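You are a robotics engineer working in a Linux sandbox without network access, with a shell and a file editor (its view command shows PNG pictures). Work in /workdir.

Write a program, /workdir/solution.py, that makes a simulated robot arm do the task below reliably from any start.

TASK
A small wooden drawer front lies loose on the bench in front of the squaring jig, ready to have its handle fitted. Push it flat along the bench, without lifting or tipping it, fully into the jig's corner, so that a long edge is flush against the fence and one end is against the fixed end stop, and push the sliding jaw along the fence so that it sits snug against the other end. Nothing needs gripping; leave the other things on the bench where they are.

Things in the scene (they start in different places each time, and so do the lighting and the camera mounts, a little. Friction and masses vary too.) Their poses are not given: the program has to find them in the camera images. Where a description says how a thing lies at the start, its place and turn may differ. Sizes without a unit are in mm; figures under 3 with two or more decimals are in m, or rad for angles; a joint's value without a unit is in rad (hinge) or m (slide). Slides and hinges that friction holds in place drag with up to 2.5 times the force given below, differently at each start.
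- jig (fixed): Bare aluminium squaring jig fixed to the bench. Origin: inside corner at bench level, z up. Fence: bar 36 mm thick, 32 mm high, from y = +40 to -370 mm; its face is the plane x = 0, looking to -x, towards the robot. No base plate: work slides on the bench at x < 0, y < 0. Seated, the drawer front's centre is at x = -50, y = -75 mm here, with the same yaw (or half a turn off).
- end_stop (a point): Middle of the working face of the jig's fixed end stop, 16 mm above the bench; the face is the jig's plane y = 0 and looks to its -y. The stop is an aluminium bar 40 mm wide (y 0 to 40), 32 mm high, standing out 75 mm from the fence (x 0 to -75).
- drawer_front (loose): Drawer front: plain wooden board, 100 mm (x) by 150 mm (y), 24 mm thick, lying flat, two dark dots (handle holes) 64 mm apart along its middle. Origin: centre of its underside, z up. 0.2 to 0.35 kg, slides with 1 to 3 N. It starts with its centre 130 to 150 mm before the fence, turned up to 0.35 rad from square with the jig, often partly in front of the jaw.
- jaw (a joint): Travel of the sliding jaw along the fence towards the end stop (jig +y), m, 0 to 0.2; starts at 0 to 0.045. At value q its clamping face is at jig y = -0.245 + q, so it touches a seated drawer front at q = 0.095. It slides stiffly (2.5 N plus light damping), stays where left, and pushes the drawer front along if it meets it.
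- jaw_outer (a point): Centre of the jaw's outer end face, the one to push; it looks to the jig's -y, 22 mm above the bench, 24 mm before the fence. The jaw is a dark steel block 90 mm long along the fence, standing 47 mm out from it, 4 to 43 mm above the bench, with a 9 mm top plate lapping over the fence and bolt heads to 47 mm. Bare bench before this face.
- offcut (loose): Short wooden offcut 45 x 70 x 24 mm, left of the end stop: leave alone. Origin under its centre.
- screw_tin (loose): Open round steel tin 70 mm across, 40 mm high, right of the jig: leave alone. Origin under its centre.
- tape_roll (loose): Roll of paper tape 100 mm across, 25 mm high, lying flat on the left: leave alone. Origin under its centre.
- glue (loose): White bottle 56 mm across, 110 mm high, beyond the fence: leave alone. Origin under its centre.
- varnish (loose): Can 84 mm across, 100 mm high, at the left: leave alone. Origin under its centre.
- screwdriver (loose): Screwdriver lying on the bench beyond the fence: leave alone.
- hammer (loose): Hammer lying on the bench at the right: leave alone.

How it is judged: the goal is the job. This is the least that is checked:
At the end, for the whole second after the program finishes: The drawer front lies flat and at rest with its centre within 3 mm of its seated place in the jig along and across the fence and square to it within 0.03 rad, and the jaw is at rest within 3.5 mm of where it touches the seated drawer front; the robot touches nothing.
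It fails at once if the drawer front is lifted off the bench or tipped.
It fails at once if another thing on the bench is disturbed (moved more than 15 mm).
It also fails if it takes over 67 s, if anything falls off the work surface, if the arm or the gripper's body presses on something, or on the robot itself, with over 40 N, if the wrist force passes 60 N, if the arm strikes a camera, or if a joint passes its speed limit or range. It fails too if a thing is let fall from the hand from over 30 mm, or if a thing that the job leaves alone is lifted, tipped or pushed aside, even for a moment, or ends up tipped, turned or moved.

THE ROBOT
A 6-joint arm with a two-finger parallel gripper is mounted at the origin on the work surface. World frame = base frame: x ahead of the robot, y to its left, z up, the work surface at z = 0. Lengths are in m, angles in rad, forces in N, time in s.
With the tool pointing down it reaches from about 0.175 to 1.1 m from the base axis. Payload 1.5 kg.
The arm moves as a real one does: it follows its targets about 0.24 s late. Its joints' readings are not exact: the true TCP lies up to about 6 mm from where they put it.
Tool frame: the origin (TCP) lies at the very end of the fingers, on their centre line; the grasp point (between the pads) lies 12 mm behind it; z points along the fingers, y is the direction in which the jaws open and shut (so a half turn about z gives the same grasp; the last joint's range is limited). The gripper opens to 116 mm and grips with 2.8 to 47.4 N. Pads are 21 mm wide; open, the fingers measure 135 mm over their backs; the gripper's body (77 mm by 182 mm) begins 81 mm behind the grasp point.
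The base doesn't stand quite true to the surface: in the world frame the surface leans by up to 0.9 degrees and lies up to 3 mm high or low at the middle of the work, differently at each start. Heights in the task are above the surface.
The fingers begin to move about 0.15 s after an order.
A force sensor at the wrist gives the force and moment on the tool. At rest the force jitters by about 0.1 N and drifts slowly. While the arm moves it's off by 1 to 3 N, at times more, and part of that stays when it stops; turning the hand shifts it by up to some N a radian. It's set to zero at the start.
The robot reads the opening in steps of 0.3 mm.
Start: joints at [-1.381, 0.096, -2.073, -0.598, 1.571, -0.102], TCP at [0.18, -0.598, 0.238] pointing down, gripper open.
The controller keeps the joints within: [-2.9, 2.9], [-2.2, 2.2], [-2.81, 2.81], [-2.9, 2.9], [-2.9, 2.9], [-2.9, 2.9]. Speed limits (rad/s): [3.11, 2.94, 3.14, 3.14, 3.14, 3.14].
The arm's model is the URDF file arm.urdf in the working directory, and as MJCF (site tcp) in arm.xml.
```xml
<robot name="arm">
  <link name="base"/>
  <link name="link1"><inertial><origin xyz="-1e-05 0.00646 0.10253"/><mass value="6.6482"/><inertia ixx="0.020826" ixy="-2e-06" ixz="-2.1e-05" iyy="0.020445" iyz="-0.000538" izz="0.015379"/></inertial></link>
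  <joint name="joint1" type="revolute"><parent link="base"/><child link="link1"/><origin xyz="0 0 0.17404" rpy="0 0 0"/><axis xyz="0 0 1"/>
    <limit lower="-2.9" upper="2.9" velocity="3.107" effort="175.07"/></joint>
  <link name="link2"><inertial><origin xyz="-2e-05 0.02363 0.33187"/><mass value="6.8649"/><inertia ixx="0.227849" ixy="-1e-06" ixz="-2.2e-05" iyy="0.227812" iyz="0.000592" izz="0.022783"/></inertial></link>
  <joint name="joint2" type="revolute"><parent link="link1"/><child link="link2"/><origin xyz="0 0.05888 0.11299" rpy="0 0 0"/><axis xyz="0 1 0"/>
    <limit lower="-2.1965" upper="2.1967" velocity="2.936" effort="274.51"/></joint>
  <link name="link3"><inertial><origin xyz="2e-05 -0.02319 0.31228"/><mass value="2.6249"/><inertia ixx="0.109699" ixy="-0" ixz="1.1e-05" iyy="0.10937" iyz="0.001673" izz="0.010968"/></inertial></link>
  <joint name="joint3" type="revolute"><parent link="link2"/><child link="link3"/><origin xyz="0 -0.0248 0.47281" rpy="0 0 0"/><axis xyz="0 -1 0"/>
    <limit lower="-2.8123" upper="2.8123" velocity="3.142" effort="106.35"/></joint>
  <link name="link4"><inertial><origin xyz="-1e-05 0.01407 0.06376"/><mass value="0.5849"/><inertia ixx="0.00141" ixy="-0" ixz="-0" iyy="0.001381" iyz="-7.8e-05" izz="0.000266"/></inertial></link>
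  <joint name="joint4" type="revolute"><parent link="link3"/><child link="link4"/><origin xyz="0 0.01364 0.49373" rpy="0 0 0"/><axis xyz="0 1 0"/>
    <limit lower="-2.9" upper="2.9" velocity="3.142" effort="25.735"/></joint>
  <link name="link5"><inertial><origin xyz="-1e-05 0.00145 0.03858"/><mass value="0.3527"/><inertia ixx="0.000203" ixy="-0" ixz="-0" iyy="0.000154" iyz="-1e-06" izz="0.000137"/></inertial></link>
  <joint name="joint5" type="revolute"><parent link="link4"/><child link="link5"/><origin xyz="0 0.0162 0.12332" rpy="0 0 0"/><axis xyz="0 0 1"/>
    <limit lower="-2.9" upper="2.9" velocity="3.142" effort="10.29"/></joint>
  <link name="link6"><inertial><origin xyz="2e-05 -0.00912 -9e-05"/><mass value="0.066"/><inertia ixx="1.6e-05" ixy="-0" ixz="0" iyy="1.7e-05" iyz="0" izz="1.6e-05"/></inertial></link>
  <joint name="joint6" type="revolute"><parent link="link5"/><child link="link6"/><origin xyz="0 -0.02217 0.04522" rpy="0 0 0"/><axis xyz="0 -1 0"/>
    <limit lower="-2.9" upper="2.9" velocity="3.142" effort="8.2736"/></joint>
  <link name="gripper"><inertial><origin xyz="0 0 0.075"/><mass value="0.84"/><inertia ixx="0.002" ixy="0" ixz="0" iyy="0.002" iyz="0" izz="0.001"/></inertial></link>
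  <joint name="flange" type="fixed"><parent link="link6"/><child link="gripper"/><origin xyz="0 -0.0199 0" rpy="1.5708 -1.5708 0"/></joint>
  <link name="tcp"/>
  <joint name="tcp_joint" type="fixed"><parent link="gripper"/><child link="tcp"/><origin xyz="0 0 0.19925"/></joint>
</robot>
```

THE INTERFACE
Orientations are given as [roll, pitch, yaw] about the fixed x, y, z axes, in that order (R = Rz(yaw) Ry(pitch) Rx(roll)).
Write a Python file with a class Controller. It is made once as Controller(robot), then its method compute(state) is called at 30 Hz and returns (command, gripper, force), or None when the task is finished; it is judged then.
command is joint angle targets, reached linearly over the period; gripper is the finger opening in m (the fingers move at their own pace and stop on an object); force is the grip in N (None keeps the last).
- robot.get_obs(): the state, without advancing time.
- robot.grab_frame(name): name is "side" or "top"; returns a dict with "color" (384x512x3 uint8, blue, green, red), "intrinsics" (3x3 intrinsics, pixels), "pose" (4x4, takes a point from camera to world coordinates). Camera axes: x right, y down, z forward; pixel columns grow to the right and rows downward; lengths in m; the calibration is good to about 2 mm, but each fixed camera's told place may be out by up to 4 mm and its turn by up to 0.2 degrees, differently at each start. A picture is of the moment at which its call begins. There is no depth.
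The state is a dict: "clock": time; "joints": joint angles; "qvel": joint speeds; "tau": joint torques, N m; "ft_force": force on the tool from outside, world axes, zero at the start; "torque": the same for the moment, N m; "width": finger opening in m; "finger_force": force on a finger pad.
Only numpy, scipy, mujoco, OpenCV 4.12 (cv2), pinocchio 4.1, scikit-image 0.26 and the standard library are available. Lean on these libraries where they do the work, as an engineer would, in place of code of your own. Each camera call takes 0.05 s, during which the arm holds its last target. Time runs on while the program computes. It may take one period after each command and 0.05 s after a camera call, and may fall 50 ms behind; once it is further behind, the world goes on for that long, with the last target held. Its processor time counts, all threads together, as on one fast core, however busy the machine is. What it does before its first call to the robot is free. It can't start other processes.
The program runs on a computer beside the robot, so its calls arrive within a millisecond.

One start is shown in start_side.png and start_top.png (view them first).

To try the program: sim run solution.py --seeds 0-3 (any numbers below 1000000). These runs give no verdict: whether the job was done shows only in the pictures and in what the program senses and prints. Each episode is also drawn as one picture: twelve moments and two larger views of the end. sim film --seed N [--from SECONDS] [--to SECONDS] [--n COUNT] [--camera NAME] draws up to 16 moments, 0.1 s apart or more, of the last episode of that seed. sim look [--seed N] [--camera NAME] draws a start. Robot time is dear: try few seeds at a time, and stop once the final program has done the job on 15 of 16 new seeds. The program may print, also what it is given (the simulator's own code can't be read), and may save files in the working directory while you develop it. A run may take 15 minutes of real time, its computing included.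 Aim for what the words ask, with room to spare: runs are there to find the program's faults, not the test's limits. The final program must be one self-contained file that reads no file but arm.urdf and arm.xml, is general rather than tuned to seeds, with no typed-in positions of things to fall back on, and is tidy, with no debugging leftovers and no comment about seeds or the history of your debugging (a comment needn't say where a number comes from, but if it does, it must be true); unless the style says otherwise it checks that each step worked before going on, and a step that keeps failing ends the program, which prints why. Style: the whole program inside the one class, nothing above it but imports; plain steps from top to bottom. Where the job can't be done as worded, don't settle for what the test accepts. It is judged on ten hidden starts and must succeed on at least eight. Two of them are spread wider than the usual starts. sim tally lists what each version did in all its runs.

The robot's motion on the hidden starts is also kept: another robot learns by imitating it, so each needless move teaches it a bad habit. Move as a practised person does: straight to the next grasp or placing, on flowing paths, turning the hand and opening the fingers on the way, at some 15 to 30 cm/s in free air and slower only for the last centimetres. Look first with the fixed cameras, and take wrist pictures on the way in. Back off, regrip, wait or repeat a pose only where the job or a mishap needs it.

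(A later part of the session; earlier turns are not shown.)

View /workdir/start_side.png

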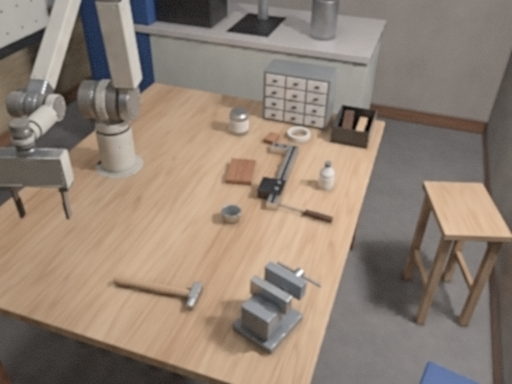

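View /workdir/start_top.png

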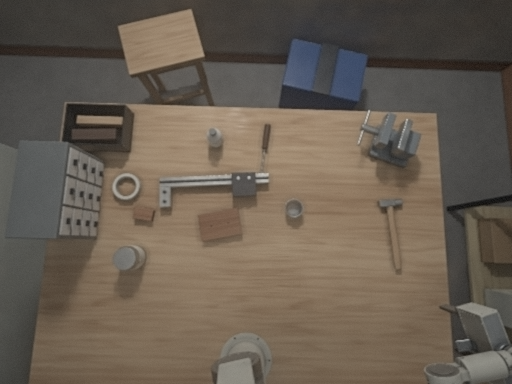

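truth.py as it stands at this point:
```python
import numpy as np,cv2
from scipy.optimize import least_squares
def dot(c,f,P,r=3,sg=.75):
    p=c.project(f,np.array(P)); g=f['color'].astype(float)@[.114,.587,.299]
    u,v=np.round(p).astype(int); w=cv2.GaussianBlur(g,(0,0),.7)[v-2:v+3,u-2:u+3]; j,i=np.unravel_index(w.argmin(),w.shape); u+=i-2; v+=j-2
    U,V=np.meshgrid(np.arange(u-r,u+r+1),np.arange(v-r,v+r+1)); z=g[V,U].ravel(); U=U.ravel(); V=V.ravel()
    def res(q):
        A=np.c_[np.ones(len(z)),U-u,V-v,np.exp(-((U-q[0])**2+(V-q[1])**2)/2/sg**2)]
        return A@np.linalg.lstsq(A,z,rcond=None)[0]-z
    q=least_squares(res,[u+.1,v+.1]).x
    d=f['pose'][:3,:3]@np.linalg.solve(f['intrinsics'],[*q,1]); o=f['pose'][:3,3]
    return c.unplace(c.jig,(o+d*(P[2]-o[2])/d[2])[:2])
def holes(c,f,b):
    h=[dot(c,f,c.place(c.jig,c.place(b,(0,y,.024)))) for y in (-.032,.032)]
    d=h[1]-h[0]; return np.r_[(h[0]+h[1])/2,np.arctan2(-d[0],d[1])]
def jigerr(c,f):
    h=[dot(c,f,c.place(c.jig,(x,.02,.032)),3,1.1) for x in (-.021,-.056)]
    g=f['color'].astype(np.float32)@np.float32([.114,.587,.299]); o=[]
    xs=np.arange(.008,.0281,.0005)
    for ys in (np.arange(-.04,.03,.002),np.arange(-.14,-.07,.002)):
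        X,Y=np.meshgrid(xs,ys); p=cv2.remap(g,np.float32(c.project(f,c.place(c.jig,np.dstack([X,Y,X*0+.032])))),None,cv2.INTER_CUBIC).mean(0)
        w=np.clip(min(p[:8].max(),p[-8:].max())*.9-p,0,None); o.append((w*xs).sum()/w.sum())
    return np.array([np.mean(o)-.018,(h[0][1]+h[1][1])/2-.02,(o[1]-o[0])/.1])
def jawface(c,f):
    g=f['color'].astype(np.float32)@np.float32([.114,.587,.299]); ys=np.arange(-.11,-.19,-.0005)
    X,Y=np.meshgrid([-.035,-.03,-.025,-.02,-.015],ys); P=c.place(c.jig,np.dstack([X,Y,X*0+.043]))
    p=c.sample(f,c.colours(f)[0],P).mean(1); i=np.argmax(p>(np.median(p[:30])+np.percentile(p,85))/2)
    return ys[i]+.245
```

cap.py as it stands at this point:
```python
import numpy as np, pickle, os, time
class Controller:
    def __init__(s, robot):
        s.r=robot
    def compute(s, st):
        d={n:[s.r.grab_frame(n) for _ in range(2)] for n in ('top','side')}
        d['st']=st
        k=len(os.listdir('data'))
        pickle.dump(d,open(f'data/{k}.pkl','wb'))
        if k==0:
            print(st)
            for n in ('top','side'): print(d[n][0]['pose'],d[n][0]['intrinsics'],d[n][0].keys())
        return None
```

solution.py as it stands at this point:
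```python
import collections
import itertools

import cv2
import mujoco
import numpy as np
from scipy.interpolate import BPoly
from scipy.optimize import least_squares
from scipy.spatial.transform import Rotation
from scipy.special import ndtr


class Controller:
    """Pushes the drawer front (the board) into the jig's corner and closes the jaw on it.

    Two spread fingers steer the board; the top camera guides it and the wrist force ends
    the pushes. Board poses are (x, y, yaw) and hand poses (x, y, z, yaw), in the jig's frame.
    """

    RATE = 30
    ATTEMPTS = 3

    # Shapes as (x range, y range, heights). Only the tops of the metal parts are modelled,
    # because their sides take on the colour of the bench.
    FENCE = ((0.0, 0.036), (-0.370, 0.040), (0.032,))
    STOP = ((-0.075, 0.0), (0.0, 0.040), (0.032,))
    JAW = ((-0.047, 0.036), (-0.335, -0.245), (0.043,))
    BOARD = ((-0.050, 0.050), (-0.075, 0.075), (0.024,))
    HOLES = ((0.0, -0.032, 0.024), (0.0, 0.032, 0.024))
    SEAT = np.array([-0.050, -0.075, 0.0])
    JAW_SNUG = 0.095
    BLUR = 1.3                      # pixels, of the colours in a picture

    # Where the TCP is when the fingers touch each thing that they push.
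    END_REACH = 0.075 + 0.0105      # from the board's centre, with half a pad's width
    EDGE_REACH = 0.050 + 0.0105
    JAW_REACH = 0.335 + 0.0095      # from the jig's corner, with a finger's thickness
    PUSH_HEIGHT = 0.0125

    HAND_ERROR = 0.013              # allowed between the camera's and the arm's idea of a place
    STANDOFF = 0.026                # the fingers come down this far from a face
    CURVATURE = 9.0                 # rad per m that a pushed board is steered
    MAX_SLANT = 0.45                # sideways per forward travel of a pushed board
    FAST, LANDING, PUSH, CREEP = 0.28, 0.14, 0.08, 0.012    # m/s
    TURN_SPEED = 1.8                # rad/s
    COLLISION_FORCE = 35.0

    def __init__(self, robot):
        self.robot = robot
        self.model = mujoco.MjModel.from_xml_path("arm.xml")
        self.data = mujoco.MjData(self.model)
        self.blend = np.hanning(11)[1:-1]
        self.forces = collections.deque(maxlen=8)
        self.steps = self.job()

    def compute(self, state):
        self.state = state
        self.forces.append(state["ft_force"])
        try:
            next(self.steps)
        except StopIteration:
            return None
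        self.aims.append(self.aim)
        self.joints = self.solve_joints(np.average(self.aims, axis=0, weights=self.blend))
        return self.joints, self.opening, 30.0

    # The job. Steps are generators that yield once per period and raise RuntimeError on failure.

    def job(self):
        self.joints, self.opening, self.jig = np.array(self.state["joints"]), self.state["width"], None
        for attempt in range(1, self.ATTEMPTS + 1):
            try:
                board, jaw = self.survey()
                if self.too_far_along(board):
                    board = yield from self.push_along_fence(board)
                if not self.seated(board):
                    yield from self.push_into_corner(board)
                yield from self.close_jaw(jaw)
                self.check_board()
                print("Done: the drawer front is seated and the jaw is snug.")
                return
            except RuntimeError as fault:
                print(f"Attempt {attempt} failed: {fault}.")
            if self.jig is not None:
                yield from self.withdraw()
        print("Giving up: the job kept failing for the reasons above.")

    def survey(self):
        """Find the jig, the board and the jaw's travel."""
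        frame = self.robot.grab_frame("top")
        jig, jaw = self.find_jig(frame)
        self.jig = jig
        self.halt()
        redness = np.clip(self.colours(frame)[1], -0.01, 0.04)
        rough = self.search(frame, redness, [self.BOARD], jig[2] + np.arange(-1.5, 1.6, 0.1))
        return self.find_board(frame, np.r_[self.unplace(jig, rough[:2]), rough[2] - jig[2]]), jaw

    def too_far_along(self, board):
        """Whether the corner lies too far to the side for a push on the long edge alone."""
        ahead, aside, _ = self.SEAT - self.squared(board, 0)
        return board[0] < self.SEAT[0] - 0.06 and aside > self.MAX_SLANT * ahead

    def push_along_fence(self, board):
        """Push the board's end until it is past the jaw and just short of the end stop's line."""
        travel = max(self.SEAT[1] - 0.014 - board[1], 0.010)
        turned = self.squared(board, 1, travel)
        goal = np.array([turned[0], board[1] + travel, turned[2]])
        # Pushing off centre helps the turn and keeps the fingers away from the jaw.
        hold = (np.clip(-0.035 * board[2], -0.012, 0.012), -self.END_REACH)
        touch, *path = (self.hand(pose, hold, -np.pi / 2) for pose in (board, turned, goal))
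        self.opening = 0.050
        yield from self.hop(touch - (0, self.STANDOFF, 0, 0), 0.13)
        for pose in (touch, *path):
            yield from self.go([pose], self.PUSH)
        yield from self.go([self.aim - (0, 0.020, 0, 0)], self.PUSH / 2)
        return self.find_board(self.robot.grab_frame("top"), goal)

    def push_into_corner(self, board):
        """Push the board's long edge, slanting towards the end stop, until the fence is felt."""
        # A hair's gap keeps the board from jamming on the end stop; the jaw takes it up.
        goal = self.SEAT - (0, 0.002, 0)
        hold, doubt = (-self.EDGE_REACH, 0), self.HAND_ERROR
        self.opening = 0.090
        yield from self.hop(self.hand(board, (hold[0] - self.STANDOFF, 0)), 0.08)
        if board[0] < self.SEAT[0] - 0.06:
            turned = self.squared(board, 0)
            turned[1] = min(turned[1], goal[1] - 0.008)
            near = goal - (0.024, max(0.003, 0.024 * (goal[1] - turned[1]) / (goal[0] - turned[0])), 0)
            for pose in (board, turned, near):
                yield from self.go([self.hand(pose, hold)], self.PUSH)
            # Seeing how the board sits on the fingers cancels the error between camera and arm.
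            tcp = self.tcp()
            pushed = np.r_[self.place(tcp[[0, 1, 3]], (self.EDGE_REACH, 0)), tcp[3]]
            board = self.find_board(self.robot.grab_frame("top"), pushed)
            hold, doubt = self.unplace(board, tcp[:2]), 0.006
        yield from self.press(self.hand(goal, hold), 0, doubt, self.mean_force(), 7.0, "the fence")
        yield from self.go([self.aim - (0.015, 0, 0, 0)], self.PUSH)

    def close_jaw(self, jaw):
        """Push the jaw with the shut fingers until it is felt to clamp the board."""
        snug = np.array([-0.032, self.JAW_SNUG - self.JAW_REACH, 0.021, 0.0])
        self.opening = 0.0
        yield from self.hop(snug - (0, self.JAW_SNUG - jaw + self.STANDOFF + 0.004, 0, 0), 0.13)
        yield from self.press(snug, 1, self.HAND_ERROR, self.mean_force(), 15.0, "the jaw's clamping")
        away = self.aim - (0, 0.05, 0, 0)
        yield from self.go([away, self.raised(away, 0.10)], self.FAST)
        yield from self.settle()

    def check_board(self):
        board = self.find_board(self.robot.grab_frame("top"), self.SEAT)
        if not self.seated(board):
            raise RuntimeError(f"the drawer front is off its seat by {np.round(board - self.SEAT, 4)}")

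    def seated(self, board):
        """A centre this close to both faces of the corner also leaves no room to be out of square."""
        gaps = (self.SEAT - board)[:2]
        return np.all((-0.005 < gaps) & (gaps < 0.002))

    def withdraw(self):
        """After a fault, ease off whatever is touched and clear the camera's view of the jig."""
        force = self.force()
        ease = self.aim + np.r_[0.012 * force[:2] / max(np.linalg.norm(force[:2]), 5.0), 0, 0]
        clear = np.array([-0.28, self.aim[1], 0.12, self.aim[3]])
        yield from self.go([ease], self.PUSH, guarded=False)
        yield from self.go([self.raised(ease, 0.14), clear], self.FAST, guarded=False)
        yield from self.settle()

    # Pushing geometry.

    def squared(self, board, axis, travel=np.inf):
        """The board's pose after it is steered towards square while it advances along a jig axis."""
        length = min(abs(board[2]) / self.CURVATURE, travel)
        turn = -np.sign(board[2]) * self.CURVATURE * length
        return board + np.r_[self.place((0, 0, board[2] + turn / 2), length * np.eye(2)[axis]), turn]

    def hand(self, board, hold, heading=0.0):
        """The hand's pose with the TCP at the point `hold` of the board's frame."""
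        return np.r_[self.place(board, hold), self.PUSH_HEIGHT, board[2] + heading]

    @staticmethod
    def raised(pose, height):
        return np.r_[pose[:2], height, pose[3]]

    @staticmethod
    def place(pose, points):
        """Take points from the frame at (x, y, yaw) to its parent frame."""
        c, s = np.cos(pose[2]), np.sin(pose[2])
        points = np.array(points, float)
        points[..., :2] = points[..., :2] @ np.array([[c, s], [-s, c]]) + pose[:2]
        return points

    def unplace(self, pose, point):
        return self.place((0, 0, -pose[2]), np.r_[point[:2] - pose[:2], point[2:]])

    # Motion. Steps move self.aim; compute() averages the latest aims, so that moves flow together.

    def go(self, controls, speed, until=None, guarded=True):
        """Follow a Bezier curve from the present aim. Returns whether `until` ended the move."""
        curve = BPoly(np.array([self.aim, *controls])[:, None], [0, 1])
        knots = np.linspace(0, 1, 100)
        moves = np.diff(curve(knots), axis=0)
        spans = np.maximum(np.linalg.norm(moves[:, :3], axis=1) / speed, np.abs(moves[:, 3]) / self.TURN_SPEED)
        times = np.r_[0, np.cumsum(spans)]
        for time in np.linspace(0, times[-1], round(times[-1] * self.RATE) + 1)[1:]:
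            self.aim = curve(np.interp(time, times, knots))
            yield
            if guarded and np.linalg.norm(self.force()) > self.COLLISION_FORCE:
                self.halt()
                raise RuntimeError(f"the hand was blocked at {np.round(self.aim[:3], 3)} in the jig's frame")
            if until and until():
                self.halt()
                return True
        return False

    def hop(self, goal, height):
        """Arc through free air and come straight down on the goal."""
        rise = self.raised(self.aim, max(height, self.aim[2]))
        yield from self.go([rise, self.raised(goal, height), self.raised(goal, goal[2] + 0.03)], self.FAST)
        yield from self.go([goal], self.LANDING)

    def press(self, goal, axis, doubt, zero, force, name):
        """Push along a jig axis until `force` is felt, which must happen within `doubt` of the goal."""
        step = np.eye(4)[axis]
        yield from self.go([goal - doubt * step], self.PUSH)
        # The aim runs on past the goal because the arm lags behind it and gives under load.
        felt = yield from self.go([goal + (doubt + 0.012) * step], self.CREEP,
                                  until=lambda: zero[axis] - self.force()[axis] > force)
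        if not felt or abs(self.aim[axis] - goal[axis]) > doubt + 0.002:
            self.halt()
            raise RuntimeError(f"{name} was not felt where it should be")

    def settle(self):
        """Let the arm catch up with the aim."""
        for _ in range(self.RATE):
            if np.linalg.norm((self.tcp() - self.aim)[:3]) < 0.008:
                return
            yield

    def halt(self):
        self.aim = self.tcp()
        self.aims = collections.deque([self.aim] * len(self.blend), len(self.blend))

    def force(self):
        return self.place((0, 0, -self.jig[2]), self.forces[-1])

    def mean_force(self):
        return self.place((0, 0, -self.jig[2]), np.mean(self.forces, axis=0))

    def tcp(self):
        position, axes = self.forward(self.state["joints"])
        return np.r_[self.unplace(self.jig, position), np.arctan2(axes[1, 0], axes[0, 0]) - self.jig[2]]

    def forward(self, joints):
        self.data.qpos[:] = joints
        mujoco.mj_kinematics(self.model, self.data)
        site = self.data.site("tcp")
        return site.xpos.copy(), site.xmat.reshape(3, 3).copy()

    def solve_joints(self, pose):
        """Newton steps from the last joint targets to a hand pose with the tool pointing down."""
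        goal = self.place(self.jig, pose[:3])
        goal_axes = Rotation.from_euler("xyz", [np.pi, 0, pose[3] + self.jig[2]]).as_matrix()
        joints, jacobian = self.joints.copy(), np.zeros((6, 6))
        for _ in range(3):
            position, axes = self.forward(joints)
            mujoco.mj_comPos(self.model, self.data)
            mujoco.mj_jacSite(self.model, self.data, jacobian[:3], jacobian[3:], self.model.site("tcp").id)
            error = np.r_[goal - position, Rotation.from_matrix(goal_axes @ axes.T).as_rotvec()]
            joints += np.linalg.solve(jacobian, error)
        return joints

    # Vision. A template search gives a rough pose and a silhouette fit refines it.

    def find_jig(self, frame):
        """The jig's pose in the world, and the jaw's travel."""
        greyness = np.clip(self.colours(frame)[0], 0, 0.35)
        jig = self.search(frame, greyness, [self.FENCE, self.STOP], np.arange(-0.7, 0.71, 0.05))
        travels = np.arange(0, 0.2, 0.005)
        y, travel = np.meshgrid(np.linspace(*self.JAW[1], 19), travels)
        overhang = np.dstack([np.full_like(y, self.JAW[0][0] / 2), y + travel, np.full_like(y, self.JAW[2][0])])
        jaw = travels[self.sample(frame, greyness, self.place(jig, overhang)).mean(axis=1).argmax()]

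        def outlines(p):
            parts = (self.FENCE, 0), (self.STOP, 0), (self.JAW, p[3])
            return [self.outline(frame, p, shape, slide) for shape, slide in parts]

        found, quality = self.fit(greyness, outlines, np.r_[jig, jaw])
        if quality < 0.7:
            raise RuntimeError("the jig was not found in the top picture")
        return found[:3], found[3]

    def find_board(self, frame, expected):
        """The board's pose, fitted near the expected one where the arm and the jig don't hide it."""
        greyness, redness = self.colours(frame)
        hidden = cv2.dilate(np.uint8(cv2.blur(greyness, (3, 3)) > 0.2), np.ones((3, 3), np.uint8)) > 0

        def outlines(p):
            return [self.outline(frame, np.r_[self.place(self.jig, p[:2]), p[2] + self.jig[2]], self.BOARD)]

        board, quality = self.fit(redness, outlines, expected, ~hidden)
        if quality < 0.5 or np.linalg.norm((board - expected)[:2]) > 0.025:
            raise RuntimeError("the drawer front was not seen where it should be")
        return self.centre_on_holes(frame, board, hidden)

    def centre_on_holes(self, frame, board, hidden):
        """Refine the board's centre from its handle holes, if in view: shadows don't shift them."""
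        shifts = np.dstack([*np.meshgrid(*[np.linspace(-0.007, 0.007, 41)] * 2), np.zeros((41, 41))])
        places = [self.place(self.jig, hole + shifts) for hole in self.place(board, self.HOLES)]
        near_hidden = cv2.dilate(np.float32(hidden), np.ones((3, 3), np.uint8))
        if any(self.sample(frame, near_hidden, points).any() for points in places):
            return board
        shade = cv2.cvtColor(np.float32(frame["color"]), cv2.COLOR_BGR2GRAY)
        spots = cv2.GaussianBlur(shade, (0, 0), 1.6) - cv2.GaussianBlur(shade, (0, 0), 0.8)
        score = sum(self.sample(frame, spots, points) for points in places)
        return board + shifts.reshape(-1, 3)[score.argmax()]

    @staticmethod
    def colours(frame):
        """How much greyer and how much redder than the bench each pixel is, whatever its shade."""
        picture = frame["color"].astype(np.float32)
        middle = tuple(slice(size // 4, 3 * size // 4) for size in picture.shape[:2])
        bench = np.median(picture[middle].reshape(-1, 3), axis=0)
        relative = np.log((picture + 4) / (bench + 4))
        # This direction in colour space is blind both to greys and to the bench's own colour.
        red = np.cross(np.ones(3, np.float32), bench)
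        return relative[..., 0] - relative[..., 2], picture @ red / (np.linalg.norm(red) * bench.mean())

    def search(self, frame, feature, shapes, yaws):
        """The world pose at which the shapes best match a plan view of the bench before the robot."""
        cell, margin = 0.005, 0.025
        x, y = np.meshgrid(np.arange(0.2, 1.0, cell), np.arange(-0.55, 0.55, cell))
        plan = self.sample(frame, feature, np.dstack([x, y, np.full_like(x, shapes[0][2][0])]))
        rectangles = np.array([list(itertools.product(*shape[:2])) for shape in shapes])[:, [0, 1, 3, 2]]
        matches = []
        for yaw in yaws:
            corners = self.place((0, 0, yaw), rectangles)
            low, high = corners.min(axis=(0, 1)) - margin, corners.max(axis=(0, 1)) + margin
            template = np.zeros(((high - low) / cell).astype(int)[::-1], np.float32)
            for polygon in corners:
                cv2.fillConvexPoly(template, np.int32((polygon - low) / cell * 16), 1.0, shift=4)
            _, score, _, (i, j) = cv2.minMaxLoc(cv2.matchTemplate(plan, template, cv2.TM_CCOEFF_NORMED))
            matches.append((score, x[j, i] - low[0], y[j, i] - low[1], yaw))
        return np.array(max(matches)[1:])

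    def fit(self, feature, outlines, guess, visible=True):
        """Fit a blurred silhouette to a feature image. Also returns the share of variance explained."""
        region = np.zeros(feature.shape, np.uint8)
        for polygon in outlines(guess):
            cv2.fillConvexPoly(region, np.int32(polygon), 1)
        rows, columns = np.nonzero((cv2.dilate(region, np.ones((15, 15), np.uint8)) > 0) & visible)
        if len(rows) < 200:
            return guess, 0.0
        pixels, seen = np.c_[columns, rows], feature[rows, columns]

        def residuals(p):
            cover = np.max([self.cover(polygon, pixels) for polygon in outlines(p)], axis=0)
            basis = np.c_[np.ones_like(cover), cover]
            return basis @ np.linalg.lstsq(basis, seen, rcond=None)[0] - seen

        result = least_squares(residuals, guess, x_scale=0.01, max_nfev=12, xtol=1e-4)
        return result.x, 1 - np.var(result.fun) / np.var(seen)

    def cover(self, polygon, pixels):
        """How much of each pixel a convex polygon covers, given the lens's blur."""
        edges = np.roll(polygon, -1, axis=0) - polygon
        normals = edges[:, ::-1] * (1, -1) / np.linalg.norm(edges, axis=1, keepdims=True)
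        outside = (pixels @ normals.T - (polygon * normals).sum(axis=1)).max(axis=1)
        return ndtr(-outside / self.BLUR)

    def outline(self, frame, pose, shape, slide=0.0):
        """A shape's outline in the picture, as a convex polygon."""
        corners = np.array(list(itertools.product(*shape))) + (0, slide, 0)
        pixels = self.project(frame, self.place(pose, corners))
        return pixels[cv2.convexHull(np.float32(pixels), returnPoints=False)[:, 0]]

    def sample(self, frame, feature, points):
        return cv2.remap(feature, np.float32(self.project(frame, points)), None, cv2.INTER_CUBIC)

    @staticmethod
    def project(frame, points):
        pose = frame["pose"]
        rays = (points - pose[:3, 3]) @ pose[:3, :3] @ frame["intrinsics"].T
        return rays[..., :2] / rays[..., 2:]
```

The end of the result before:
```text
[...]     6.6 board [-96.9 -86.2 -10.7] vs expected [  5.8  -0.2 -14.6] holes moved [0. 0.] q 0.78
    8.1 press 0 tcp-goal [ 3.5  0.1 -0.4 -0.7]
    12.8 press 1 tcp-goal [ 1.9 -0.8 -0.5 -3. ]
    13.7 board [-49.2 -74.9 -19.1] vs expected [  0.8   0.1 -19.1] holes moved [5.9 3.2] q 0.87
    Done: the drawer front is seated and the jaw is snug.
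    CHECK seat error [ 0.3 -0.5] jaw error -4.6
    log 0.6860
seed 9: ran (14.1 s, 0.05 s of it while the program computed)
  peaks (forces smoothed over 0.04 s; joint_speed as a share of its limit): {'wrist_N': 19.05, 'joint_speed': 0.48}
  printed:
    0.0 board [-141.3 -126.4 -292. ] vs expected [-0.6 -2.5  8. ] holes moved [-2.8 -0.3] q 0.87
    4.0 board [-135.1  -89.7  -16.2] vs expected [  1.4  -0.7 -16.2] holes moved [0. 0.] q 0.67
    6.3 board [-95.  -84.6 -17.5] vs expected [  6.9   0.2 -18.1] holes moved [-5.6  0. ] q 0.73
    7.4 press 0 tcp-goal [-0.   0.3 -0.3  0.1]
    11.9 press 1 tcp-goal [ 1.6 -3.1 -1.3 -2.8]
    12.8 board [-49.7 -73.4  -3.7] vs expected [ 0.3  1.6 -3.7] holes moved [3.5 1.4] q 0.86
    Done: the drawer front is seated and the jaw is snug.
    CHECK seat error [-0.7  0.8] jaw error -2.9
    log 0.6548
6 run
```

```bash
cd /workdir; sim run probe.py --seeds 34-34; cat > tv3.py <<'E'
import pickle,glob,numpy as np,cv2
import solution
from truth import *
from scipy.special import ndtr
class C(solution.Controller):
    mode='lin'; grow=0
    def colours(s,f):
        g,r=super().colours(f)
        if s.mode=='log':
            b,gg,rr=cv2.split(np.log(f['color'].astype(np.float32)+4)); r=rr-gg+.45*(b-rr)
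        if s.mode=='rg':
            p=f['color'].astype(np.float32); r=r/cv2.GaussianBlur(p.mean(2),(0,0),1.5)*100
        return g,r
    def centre_on_holes(s,f,b,h): return b
    def fit(s,*a):
        p,s.q=super().fit(*a); return p,1
c=C(None); D=[]
for m in glob.glob('log/*.m'):
    M=pickle.load(open(m,'rb')); L,F,j=pickle.load(open(m[:-1]+'pkl','rb')); c.jig=j
    beh=holes(c,F[-2][2],c.SEAT-(0,.002,0)); fin=holes(c,F[-1][2],c.SEAT)
    i=np.argmax(L[:,9]<-6); tc=L[i,5:9]
    mid=np.r_[beh[:2]-(tc-M[2][2])[:2],M[2][2][3]]
    print(m,'gap before jaw %.1f'%((fin[1]-beh[1])*1e3),'x shift %.1f'%((fin[0]-beh[0])*1e3))
    D.append((j,[(M[0][0],M[0][1],None),(M[2][0],M[2][1],mid),(M[3][0],M[3][1],np.r_[fin[:2],0])]))
for mode in ('lin','log','rg'):
  for z in ((.024,),(.024,0)):
   for dil in (.2,.12):
    c.mode=mode; c.BOARD=c.BOARD[:2]+(z,); E=[[],[],[]];Q=[]
    if dil!=.2: continue
    for j,S in D:
        c.jig=j
        for k,(f,e,t) in enumerate(S):
            b=c.find_board(f,e); Q.append(c.q); E[k].append(b-(holes(c,f,b) if t is None else t))
    E=np.array(E)*1e3; print(mode,z,'minq %.2f'%min(Q))
    for k in range(3): print('   ',E[k].mean(0).round(1),E[k].std(0).round(1),abs(E[k]).max(0).round(1))
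E
python tv3.py
```

```text
seed 34: stopped at 5.28 s: the program stopped with an error, or used up its computing time (5.28 s, 0.07 s of it while the program computed)
  peaks (forces smoothed over 0.04 s; joint_speed as a share of its limit): {'wrist_N': 15.09, 'joint_speed': 0.32}
  printed:
    Traceback (most recent call last):
      File "/workdir/probe.py", line 60, in compute
        next(self.steps)
        ~~~~^^^^^^^^^^^^
      File "/workdir/probe.py", line 392, in job
        yield from s.go([s.raised(s.aim,-.015)],.015,until=lambda:s.force()[2]-z[2]>4)
      File "/workdir/probe.py", line 209, in go
        raise RuntimeError(f"the hand was blocked at {np.round(self.aim[:3], 3)} in the jig's frame")
    RuntimeError: the hand was blocked at [-0.233 -0.103 -0.004] in the jig's frame
seed 34 drawn, picture: /workdir/pics/film_46_34.png
1 run
log/0.6750.m gap before jaw 2.6 x shift -1.3
log/0.6246.m gap before jaw 2.6 x shift 0.1
log/0.6196.m gap before jaw 1.7 x shift 0.2
log/0.5684.m gap before jaw 1.8 x shift -0.5
log/0.6751.m gap before jaw 1.5 x shift -0.8
log/0.5866.m gap before jaw 6.9 x shift 0.0
log/0.6828.m gap before jaw 0.7 x shift -0.4
log/0.6548.m gap before jaw 4.5 x shift -0.3
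log/0.6860.m gap before jaw 2.8 x shift -0.3
log/0.6549.m gap before jaw 4.2 x shift -0.1
lin (0.024,) minq 0.73
    [ 0.7 -0.3 -1. ] [ 1.4  0.5 22.8] [ 2.4  1.1 40. ]
    [  3.2  -0.1 -15.7] [ 2.3  0.7 23.9] [ 8.4  1.3 79.2]
    [-3.2 -1.4 -1.2] [ 1.4  0.8 10.6] [ 6.3  3.1 22.3]
lin (0.024, 0) minq 0.73
    [ 1.  -0.1 -0.2] [ 1.4  0.6 22.7] [ 2.9  1.1 39.7]
    [  3.3   0.5 -13.1] [ 2.5  1.1 18.8] [ 9.1  2.3 57.7]
    [-1.8 -0.7  0.4] [ 1.7  1.1 12.3] [ 5.1  3.2 28.3]
log (0.024,) minq 0.75
    [-0.2 -0.3 -1.6] [ 1.3  0.8 21.9] [ 2.2  1.5 38.1]
    [ 2.1  0.9 -6.5] [ 2.7  0.6 16.9] [ 6.7  1.8 38.8]
    [-1.5 -1.9 -5.4] [ 1.9  0.8 10.3] [ 5.3  3.3 18.2]
log (0.024, 0) minq 0.75
    [ 0.1 -0.2 -1.1] [ 1.3  0.8 22.1] [ 2.   1.5 39.2]
    [ 2.2  1.5 -5.8] [ 2.8  0.9 15.1] [ 7.1  3.1 23.1]
    [-0.  -1.2 -3.9] [ 2.1  1.1 11.5] [ 4.   3.3 21.5]
rg (0.024,) minq 0.73
    [-0.6 -0.4 -1.4] [ 1.5  1.  23.4] [ 2.8  1.8 39.5]
    [  2.8   0.5 -13.1] [ 2.8  0.6 29.1] [ 7.5  1.3 81.1]
    [-3.7 -2.8 -4.1] [ 1.6  0.7 10.3] [ 7.1  3.9 18.5]
rg (0.024, 0) minq 0.73
    [-0.3 -0.2 -0.6] [ 1.4  0.9 23.5] [ 2.8  1.8 41.8]
    [  3.    1.2 -12.2] [ 3.   0.8 28.3] [ 7.9  2.4 76. ]
    [-2.5 -2.2 -4. ] [ 1.8  1.  12.2] [ 5.9  3.8 21.2]
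```

```bash
cd /workdir; cat > tv4.py <<'E'
import pickle,numpy as np,cv2,solution
c=solution.Controller(None); cols=[]
for nm,k in (('0.5866',2),('0.6548',2),('0.6548',1),('0.6860',2),('0.6860',3),('0.6750',3)):
    f,e,t=pickle.load(open(f'log/{nm}.m','rb'))[k]; c.jig=pickle.load(open(f'log/{nm}.pkl','rb'))[2]
    gr,rd=c.colours(f); poly=c.outline(f,np.r_[c.place(c.jig,e[:2]),e[2]+c.jig[2]],c.BOARD); u,v=(poly.mean(0)-(32,28)).astype(int)
    o=[]
    b,g,r=cv2.split(np.log(f['color'].astype(np.float32)+4)); lg=r-g+.45*(b-r)
    for im in [f['color']*1.5,np.dstack([(rd+.03)*3000]*3),np.dstack([(lg-np.median(lg[v:v+56,u:u+64])+.05)*1800]*3)]:
        im=cv2.resize(np.clip(im[v:v+56,u:u+64],0,255).astype(np.uint8),None,fx=5,fy=5,interpolation=cv2.INTER_NEAREST)
        cv2.polylines(im,[np.int32((poly-(u,v)+.5)*5)],True,(0,255,0)); o.append(im)
    cols.append(np.vstack(o))
cv2.imwrite('/tmp/a.png',np.hstack(cols))
E
python tv4.py
```

View /tmp/a.png

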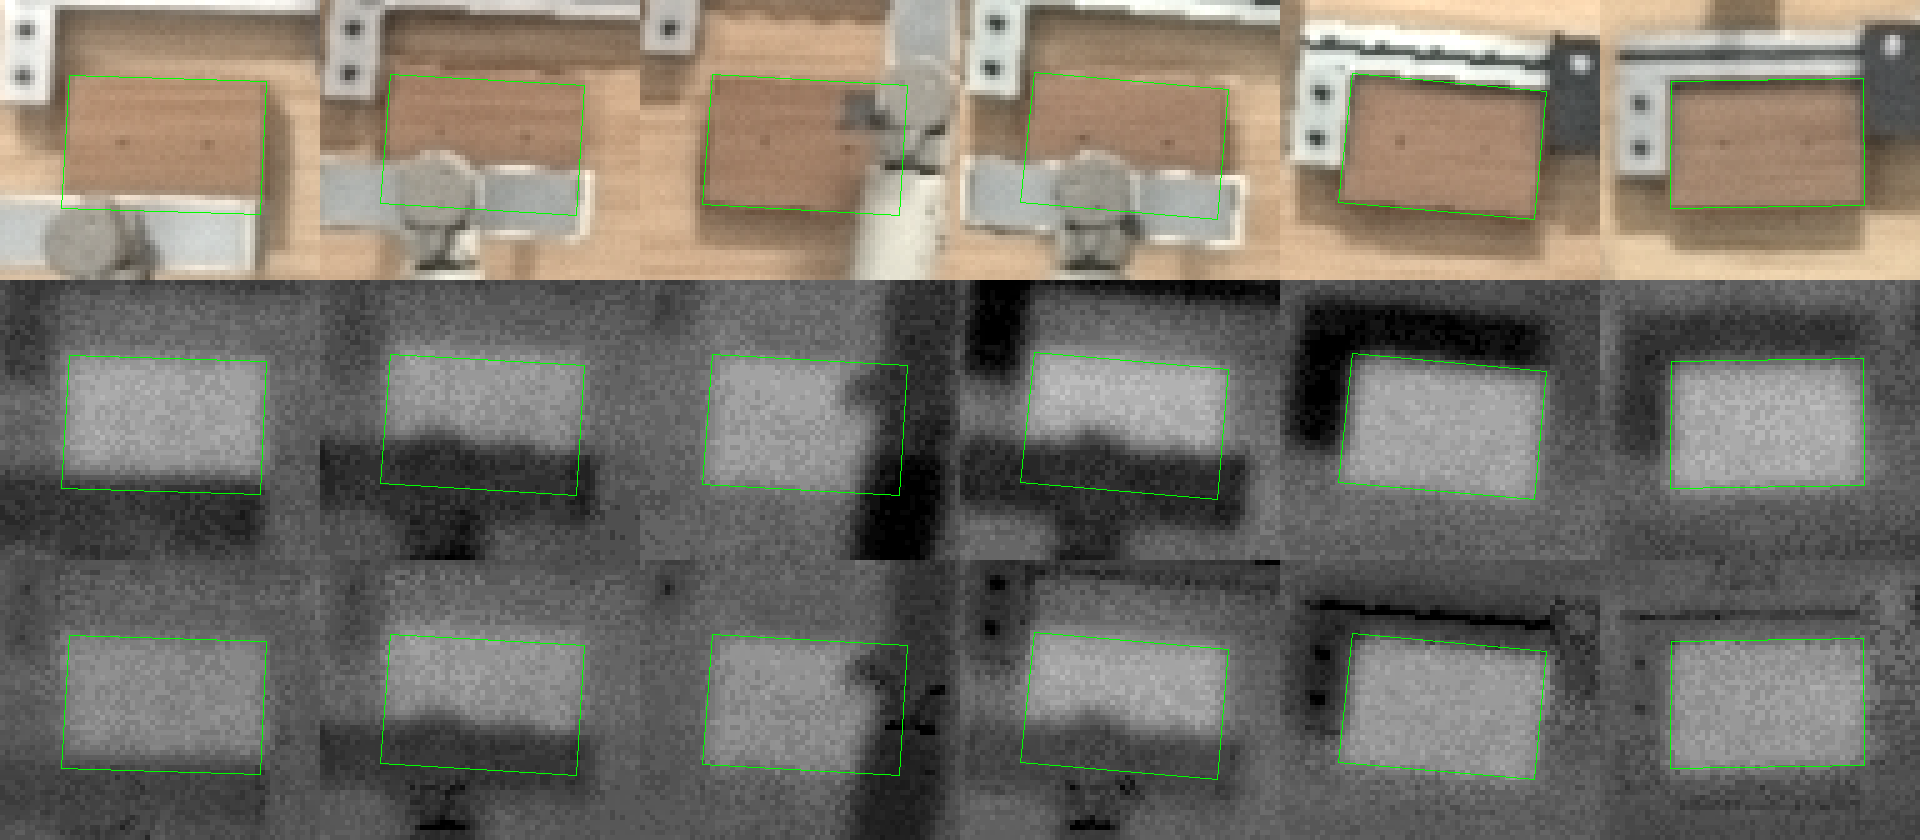

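```bash
cd /workdir; python - <<'E'
s=open('tv3.py').read()
s=s.replace("    def fit(s,*a):\n        p,s.q=super().fit(*a)","    def fit(s,f,o,g,v):\n        p,s.q=super().fit(f,o,g,cv2.erode(np.uint8(v),np.ones((s.dil,s.dil),np.uint8))>0)")
s=s.replace("('lin','log','rg')","('lin','log')").replace("(.2,.12)","(3,5)").replace("    if dil!=.2: continue\n","    c.dil=dil\n").replace("print(mode,z,","print(mode,z,dil,").replace("    print(m,'gap","    0 and print(m,'gap")
open('tv3.py','w').write(s)
E
python tv3.py
```

```text
lin (0.024,) 3 minq 0.81
    [ 0.7 -0.3 -1. ] [ 1.4  0.5 22.8] [ 2.4  1.1 40. ]
    [ 1.7 -0.2 -2.1] [ 1.4  0.7 11.7] [ 3.5  1.1 23.9]
    [-2.1 -0.6  5.6] [ 1.4  0.4 14.6] [ 4.3  1.1 39.1]
lin (0.024,) 5 minq 0.85
    [ 0.7 -0.3 -1. ] [ 1.4  0.5 22.8] [ 2.4  1.1 40. ]
    [ 1.1 -0.2  0.6] [ 1.3  0.6 12.3] [ 2.5  1.1 22. ]
    [-1.1 -0.3  5.6] [ 1.2  0.6 16.7] [ 2.8  1.1 42.1]
lin (0.024, 0) 3 minq 0.81
    [ 1.  -0.1 -0.2] [ 1.4  0.6 22.7] [ 2.9  1.1 39.7]
    [ 1.9  0.4 -3.2] [ 1.5  0.9 11.2] [ 3.6  2.3 22.1]
    [0.2 0.3 8.2] [ 1.4  0.8 16.1] [ 3.1  2.3 46.9]
lin (0.024, 0) 5 minq 0.85
    [ 1.  -0.1 -0.2] [ 1.4  0.6 22.7] [ 2.9  1.1 39.7]
    [1.2 0.4 1.7] [ 1.3  0.8 13.3] [ 2.6  2.1 24. ]
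    [1.2 0.7 6.6] [ 1.3  0.9 15.7] [ 3.7  3.1 41.5]
log (0.024,) 3 minq 0.81
    [-0.2 -0.3 -1.6] [ 1.3  0.8 21.9] [ 2.2  1.5 38.1]
    [1.  0.7 0.6] [ 2.   0.7 13.3] [ 4.2  1.7 27.1]
    [-1.8 -1.7 -1.1] [ 1.5  0.6 13.4] [ 4.3  2.7 32.5]
log (0.024,) 5 minq 0.83
    [-0.2 -0.3 -1.6] [ 1.3  0.8 21.9] [ 2.2  1.5 38.1]
    [0.6 0.5 1.3] [ 1.8  0.7 14.5] [ 3.4  1.7 29.1]
    [-2.  -1.4  2.2] [ 1.5  0.7 13.9] [ 4.7  2.3 37.3]
log (0.024, 0) 3 minq 0.81
    [ 0.1 -0.2 -1.1] [ 1.3  0.8 22.1] [ 2.   1.5 39.2]
    [1.2 1.3 0.4] [ 2.1  0.7 12.9] [ 4.2  2.8 25.6]
    [ 0.1 -0.9  1. ] [ 1.8  0.7 13.7] [ 3.6  1.8 36.5]
log (0.024, 0) 5 minq 0.84
    [ 0.1 -0.2 -1.1] [ 1.3  0.8 22.1] [ 2.   1.5 39.2]
    [0.7 1.2 1.6] [ 1.9  0.6 15.2] [ 3.5  2.3 29.6]
    [ 0.2 -0.5  3.9] [ 1.8  0.8 13.8] [ 3.6  1.8 40. ]
```

```bash
cd /workdir; python - <<'E'
s=open('solution.py').read()
def rep(a,b):
    global s
    assert s.count(a)==1,a
    s=s.replace(a,b)
rep('''    # Shapes as (x range, y range, heights). Only the tops of the metal parts are modelled,
    # because their sides take on the colour of the bench.
''','''    # Top faces, as (x range, y range, height).
''')
s=s.replace("(0.032,))","0.032)").replace("(0.043,))","0.043)").replace("(0.024,))","0.024)")
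rep("self.JAW[2][0]","self.JAW[2]"); rep("shapes[0][2][0]","shapes[0][2]")
rep("PUSH_HEIGHT = 0.0125","PUSH_HEIGHT = 0.011")
rep("MAX_SLANT = 0.45 ","MAX_SLANT = 0.5  ")
rep('''    HAND_ERROR = 0.013              # allowed between the camera's and the arm's idea of a place
''','''    HAND_ERROR = 0.013              # allowed between the camera's and the arm's idea of a place
    SIGHT_ERROR = 0.005             # the same, once the board has been seen on the fingers
    STEERING_ROOM = 0.06            # a board nearer than this to the fence is just pressed home
''')
rep('''        return board[0] < self.SEAT[0] - 0.06 and aside''','''        return self.SEAT[0] - board[0] > self.STEERING_ROOM and aside''')
a=s.index("        if board[0] < self.SEAT[0] - 0.06:"); b=s.index("        yield from self.press(self.hand(goal")
s=s[:a]+'''        if self.SEAT[0] - board[0] > self.STEERING_ROOM:
            turned = self.squared(board, 0)
            turned[1] = min(turned[1], goal[1] - 0.008)
            lined_up = goal - (self.SIGHT_ERROR, 0, 0)
            near = lined_up + (turned - lined_up) * 0.02 / max(lined_up[0] - turned[0], 0.02)
            for pose in (board, turned, near):
                yield from self.go([self.hand(pose, hold)], self.PUSH)
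            # Seeing how the board sits on the fingers cancels the error between camera and arm.
            fingers = self.tcp()[[0, 1, 3]]
            expected = np.r_[self.place(fingers, (self.EDGE_REACH, 0)), fingers[2]]
            seen = self.find_board(self.robot.grab_frame("top"), expected)
            hold, doubt = -self.unplace(fingers, seen[:2]), self.SIGHT_ERROR
'''+s[b:]
rep("self.go([self.aim - (0, 0.020, 0, 0)], self.PUSH / 2)","self.go([self.aim - (0, 0.024, 0, 0)], 0.05)")
a=s.index("    def press("); b=s.index("    def settle")
s=s[:a]+'''    def press(self, goal, axis, doubt, force, name):
        """Push along a jig axis, creeping from `doubt` before the goal, until `force` more is felt."""
        step = np.eye(4)[axis]
        before = self.place((0, 0, -self.jig[2]), np.mean(self.forces, axis=0))[axis]
        yield from self.go([goal - doubt * step], self.PUSH)
        # The aim runs on past the goal because the arm lags behind it and gives under load.
        felt = yield from self.go([goal + (doubt + 0.015) * step], self.CREEP,
                                  until=lambda: before - self.force()[axis] > force)
        if not felt:
            self.halt()
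            raise RuntimeError(f"{name} was not felt where it should be")

'''+s[b:]
rep("doubt, self.mean_force(), 7.0","doubt, 7.0"); rep("self.HAND_ERROR, self.mean_force(), 15.0","self.HAND_ERROR, 15.0")
rep('''    def mean_force(self):
        return self.place((0, 0, -self.jig[2]), np.mean(self.forces, axis=0))

''','')
rep('''        if not felt:
            self.halt()''','''        if not felt or self.aim[axis] < goal[axis] - doubt - 0.004:
            self.halt()''')
rep('''        hidden = cv2.dilate(np.uint8(cv2.blur(greyness, (3, 3)) > 0.2), np.ones((3, 3), np.uint8)) > 0
''','''        hidden = np.uint8(cv2.blur(greyness, (3, 3)) > 0.2)
''')
rep("expected, ~hidden)","expected, ~self.widened(hidden, 7))")
rep("near_hidden = cv2.dilate(np.float32(hidden), np.ones((3, 3), np.uint8))","near_hidden = np.float32(self.widened(hidden, 3))")
rep("(cv2.dilate(region, np.ones((15, 15), np.uint8)) > 0) & visible","self.widened(region, 17) & visible")
rep("np.linspace(-0.007, 0.007, 41)","np.linspace(-0.006, 0.006, 41)")
rep('''    @staticmethod
    def project(''','''    @staticmethod
    def widened(mask, size):
        return cv2.dilate(mask, np.ones((size, size), np.uint8)) > 0

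    @staticmethod
    def project(''')
rep("np.array(list(itertools.product(*shape))) + (0, slide, 0)","np.array(list(itertools.product(*shape[:2], shape[2:]))) + (0, slide, 0)")
rep('''                self.check_board()
                print("Done: the drawer front is seated and the jaw is snug.")
''','''                self.check_result()
''')
rep('''    def check_board(self):
        board = self.find_board(self.robot.grab_frame("top"), self.SEAT)
        if not self.seated(board):
            raise RuntimeError(f"the drawer front is off its seat by {np.round(board - self.SEAT, 4)}")
''','''    def check_result(self):
        board = self.find_board(self.robot.grab_frame("top"), self.SEAT)
        offset = np.round(1000 * (board - self.SEAT)[:2], 1)
        if not self.seated(board):
            raise RuntimeError(f"the drawer front is {offset} mm off its seat")
        print(f"Done: the jaw is snug and the drawer front is seen {offset} mm from its seat.")
''')
open('solution.py','w').write(s)
t=open('truth.py').read()
t=t[:t.index('def jawface')]+'''def jawface(c,f):
    g=f['color'].astype(np.float32)@np.float32([.114,.587,.299]); ys=np.arange(-.11,-.175,-.0005)
    X,Y=np.meshgrid([.004,.006,.008],ys); p=c.sample(f,g,c.place(c.jig,np.dstack([X,Y,X*0+.043]))).mean(1)
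    d=np.diff(np.log(p)); lo=p.min(); i=np.argmax(p<lo*1.25); k=max(i-14,0)
    return ys[k+np.argmax(p[k:]<(p[k]+lo)/2)]+.245
'''
open('truth.py','w').write(t)
E
cat > tv5.py <<'E'
import pickle,glob,numpy as np,cv2,solution
from truth import *
c=solution.Controller(None)
for m in glob.glob('log/*.m'):
    L,F,c.jig=pickle.load(open(m[:-1]+'pkl','rb')); f=F[-1][2]
    print(round((jawface(c,f)-jigerr(c,f)[1]-.095)*1e3,1),end=' '); c.check_result()
# margin of the template search over the best match elsewhere
mt=cv2.minMaxLoc; S=[]
def spy(r):
    o=mt(r); r=r.copy(); i,j=o[3]; r[max(j-14,0):j+15,max(i-14,0):i+15]=-1; S.append((o[1],r.max())); return o
cv2.minMaxLoc=spy
out=[]
for k in range(24):
    d=pickle.load(open(f'data/{k}.pkl','rb'))
    class R:
        def grab_frame(s,n): return d['top'][0]
    c=solution.Controller(R()); c.state=d['st']; S.clear(); b,j=c.survey(); A=np.array(S); out.append(np.r_[A[:29].max(0),A[29:].max(0),c.too_far_along(b)])
print(np.min(out,0),np.max(out,0),np.mean(out,0))
E
python tv5.py
rm extra; sh mkdev.sh
# injected faults: the first fence press ends 7 mm early; the hand is 9 mm off in x and y
cp dev.py inj1.py; cat >> inj1.py <<'E'
D=Controller
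class Controller(D):
    n=0
    def press(s,goal,axis,*a):
        s.n+=1
        if s.n==1: yield from s.go([goal-(.007,0,0,0)],s.PUSH)
        else: yield from super().press(goal,axis,*a)
E
cp dev.py inj2.py; cat >> inj2.py <<'E'
D=Controller
class Controller(D):
    def forward(s,j):
        p,a=super().forward(j); return p-(.007,.007,0),a
E
sim run inj1.py --seeds 10-10|grep -v drawn; sim run inj2.py --seeds 11-13|grep -v drawn
```

```text
-1.8 seed 10: ran (19.35 s)
  peaks (forces smoothed over 0.04 s; joint_speed as a share of its limit): {'wrist_N': 19.15, 'joint_speed': 0.25}
  printed:
    0.0 board [-147.7 -120.8  -41.9] vs expected [ -2.8  -0.9 -41.9] holes moved [-2.4  0. ] q 0.94
    3.9 board [-98.9 -99.5   8.3] vs expected [1.8 0.3 7.8] holes moved [-3.9 -0.3] q 0.94
    8.6 press 1 tcp-goal [ 1.3 -1.  -0.2 -2.5]
    9.4 board [-63.  -74.8  35.2] vs expected [-13.    0.2  35.2] holes moved [-1.2  0. ] q 0.96
    Attempt 1 failed: the drawer front is [-13.    0.2] mm off its seat.
    10.9 board [-62.6 -75.4  25.7] vs expected [ 0.6  3.  25.7] holes moved [-0.9  0.6] q 0.96
    13.7 press 0 tcp-goal [-2.8  0.1 -0.1 -0.8]
    17.1 press 1 tcp-goal [-0.3 -1.  -0.6 -3.2]
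    18.0 board [-50.8 -75.8   9.5] vs expected [-0.8 -0.8  9.5] holes moved [-1.2 -1.5] q 0.96
    Done: the jaw is snug and the drawer front is seen [-0.8 -0.8] mm from its seat.
    CHECK seat error [-1.3 -1.2] jaw error -1.5
    log 0.6255
1 run
seed 11: ran (14.87 s, 0.14 s of it while the program computed)
  peaks (forces smoothed over 0.04 s; joint_speed as a share of its limit): {'wrist_N': 21.68, 'joint_speed': 0.47}
  printed:
    0.0 board [-131.  -180.9  309.3] vs expected [0.9 0.8 9.3] holes moved [0.3 1.2] q 0.92
    5.1 board [-137.1  -88.5   16.4] vs expected [-0.7  0.5 16.4] holes moved [0. 0.] q 0.92
    7.4 board [-101.9  -83.8   40.9] vs expected [ 1.7 -0.  40.7] holes moved [-2.7  0.3] q 0.86
    8.5 press 0 tcp-goal [-0.   0.1 -0.3 -0.5]
    12.7 press 1 tcp-goal [ 1.1 -6.8  1.3 -2.3]
    13.5 board [-49.  -72.3  -8.4] vs expected [ 1.   2.7 -8.4] holes moved [1.5 4.2] q 0.93
    Done: the jaw is snug and the drawer front is seen [1.  2.7] mm from its seat.
    CHECK seat error [-0.1  0.6] jaw error -1.8
    log 0.6240
seed 12: ran (13.53 s)
  peaks (forces smoothed over 0.04 s; joint_speed as a share of its limit): {'wrist_N': 19.26, 'joint_speed': 0.45}
  printed:
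    0.0 board [-144.6 -122.6  272.6] vs expected [ -3.8  -0.4 -27.4] holes moved [-2.7  2.1] q 0.94
    4.3 board [-141.1  -83.7   46.2] vs expected [ 7.7  5.3 46.2] holes moved [0. 0.] q 0.90
    6.7 board [-95.3 -77.2  10.5] vs expected [ 8.6  4.5 10.9] holes moved [-2.7  2.7] q 0.92
    7.8 press 0 tcp-goal [ 0.4  0.2 -0.2 -0.7]
    11.3 press 1 tcp-goal [  0.5 -11.2   0.2  -2. ]
    12.2 board [-49.8 -74.4  12.2] vs expected [ 0.2  0.6 12.2] holes moved [-1.2  2.1] q 0.93
    Done: the jaw is snug and the drawer front is seen [0.2 0.6] mm from its seat.
    CHECK seat error [-0.9  0.3] jaw error -1.6
    log 0.5550
seed 13: ran (13.77 s)
  peaks (forces smoothed over 0.04 s; joint_speed as a share of its limit): {'wrist_N': 23.15, 'joint_speed': 0.48}
  printed:
    0.0 board [-129.9 -127.5  278.4] vs expected [  3.6   2.4 -21.6] holes moved [1.5 0.9] q 0.93
    4.2 board [-132.1  -83.9   27.4] vs expected [ 2.1  5.1 27.4] holes moved [0. 0.] q 0.91
    6.5 board [-92.2 -77.3  15.7] vs expected [12.3  3.9 12.6] holes moved [3.  1.5] q 0.95
    7.5 press 0 tcp-goal [ 1.3  0.1 -0.2 -0.4]
    11.6 press 1 tcp-goal [  5.3 -10.9   1.2  -3.5]
    12.4 board [-49.2 -73.6   3.9] vs expected [0.8 1.4 3.9] holes moved [1.2 2.7] q 0.95
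    Done: the jaw is snug and the drawer front is seen [0.8 1.4] mm from its seat.
    CHECK seat error [-0.9 -0.2] jaw error -1.7
    log 0.6716
3 run
Traceback (most recent call last):
  File "/workdir/tv5.py", line 6, in <module>
    print(round((jawface(c,f)-jigerr(c,f)[1]-.095)*1e3,1),end=' '); c.check_result()
                                                                    ~~~~~~~~~~~~~~^^
  File "/workdir/solution.py", line 151, in check_result
    board = self.find_board(self.robot.grab_frame("top"), self.SEAT)
                            ^^^^^^^^^^^^^^^^^^^^^
AttributeError: 'NoneType' object has no attribute 'grab_frame'
```

```bash
cd /workdir; sed -i 's/self.SEAT\[1\] - 0.014/self.SEAT[1] - 0.017/; s/goal\[1\] - 0.008)/goal[1] - 0.010)/' solution.py; sed -i 's/; c.check_result()//' tv5.py; python tv5.py; sim run solution.py --seeds 100-107 | grep -v "drawn\|printed"
```

```text
-1.8 -1.8 -1.7 -1.5 -2.6 -0.9 -2.3 -3.6 -1.6 -2.8 5.3 1.1 -2.1 -1.3 [0.78709525 0.54047936 0.88791203 0.54491723 0.        ] [0.86171049 0.58231127 0.94406557 0.63163561 1.        ] [0.8200785  0.56220674 0.91680863 0.59480386 0.83333333]
seed 100: ran (12.07 s, 0.08 s of it while the program computed)
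  peaks (forces smoothed over 0.04 s; joint_speed as a share of its limit): {'wrist_N': 18.45, 'joint_speed': 0.22}
    Done: the jaw is snug and the drawer front is seen [ 2.  -0.3] mm from its seat.
seed 101: ran (11.93 s, 0.08 s of it while the program computed)
  peaks (forces smoothed over 0.04 s; joint_speed as a share of its limit): {'wrist_N': 22.76, 'joint_speed': 0.23}
    Done: the jaw is snug and the drawer front is seen [0.3 1.2] mm from its seat.
seed 102: ran (11.67 s, 0.08 s of it while the program computed)
  peaks (forces smoothed over 0.04 s; joint_speed as a share of its limit): {'wrist_N': 19.25, 'joint_speed': 0.24}
    Done: the jaw is snug and the drawer front is seen [1.8 1.1] mm from its seat.
seed 103: ran (10.73 s, 0.12 s of it while the program computed)
  peaks (forces smoothed over 0.04 s; joint_speed as a share of its limit): {'wrist_N': 19.34, 'joint_speed': 0.26}
    Done: the jaw is snug and the drawer front is seen [-1.   0.8] mm from its seat.
seed 104: ran (13.53 s)
  peaks (forces smoothed over 0.04 s; joint_speed as a share of its limit): {'wrist_N': 22.11, 'joint_speed': 0.48}
    Done: the jaw is snug and the drawer front is seen [0.7 0.4] mm from its seat.
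seed 105: ran (13.83 s)
  peaks (forces smoothed over 0.04 s; joint_speed as a share of its limit): {'wrist_N': 20.56, 'joint_speed': 0.49}
    Done: the jaw is snug and the drawer front is seen [ 1.3 -0.9] mm from its seat.
seed 106: ran (11.82 s, 0.14 s of it while the program computed)
  peaks (forces smoothed over 0.04 s; joint_speed as a share of its limit): {'wrist_N': 19.77, 'joint_speed': 0.28}
    Done: the jaw is snug and the drawer front is seen [1.1 0.6] mm from its seat.
seed 107: ran (15.32 s, 0.06 s of it while the program computed)
  peaks (forces smoothed over 0.04 s; joint_speed as a share of its limit): {'wrist_N': 20.51, 'joint_speed': 0.48}
    Done: the jaw is snug and the drawer front is seen [-1.5  1.3] mm from its seat.
8 run
```

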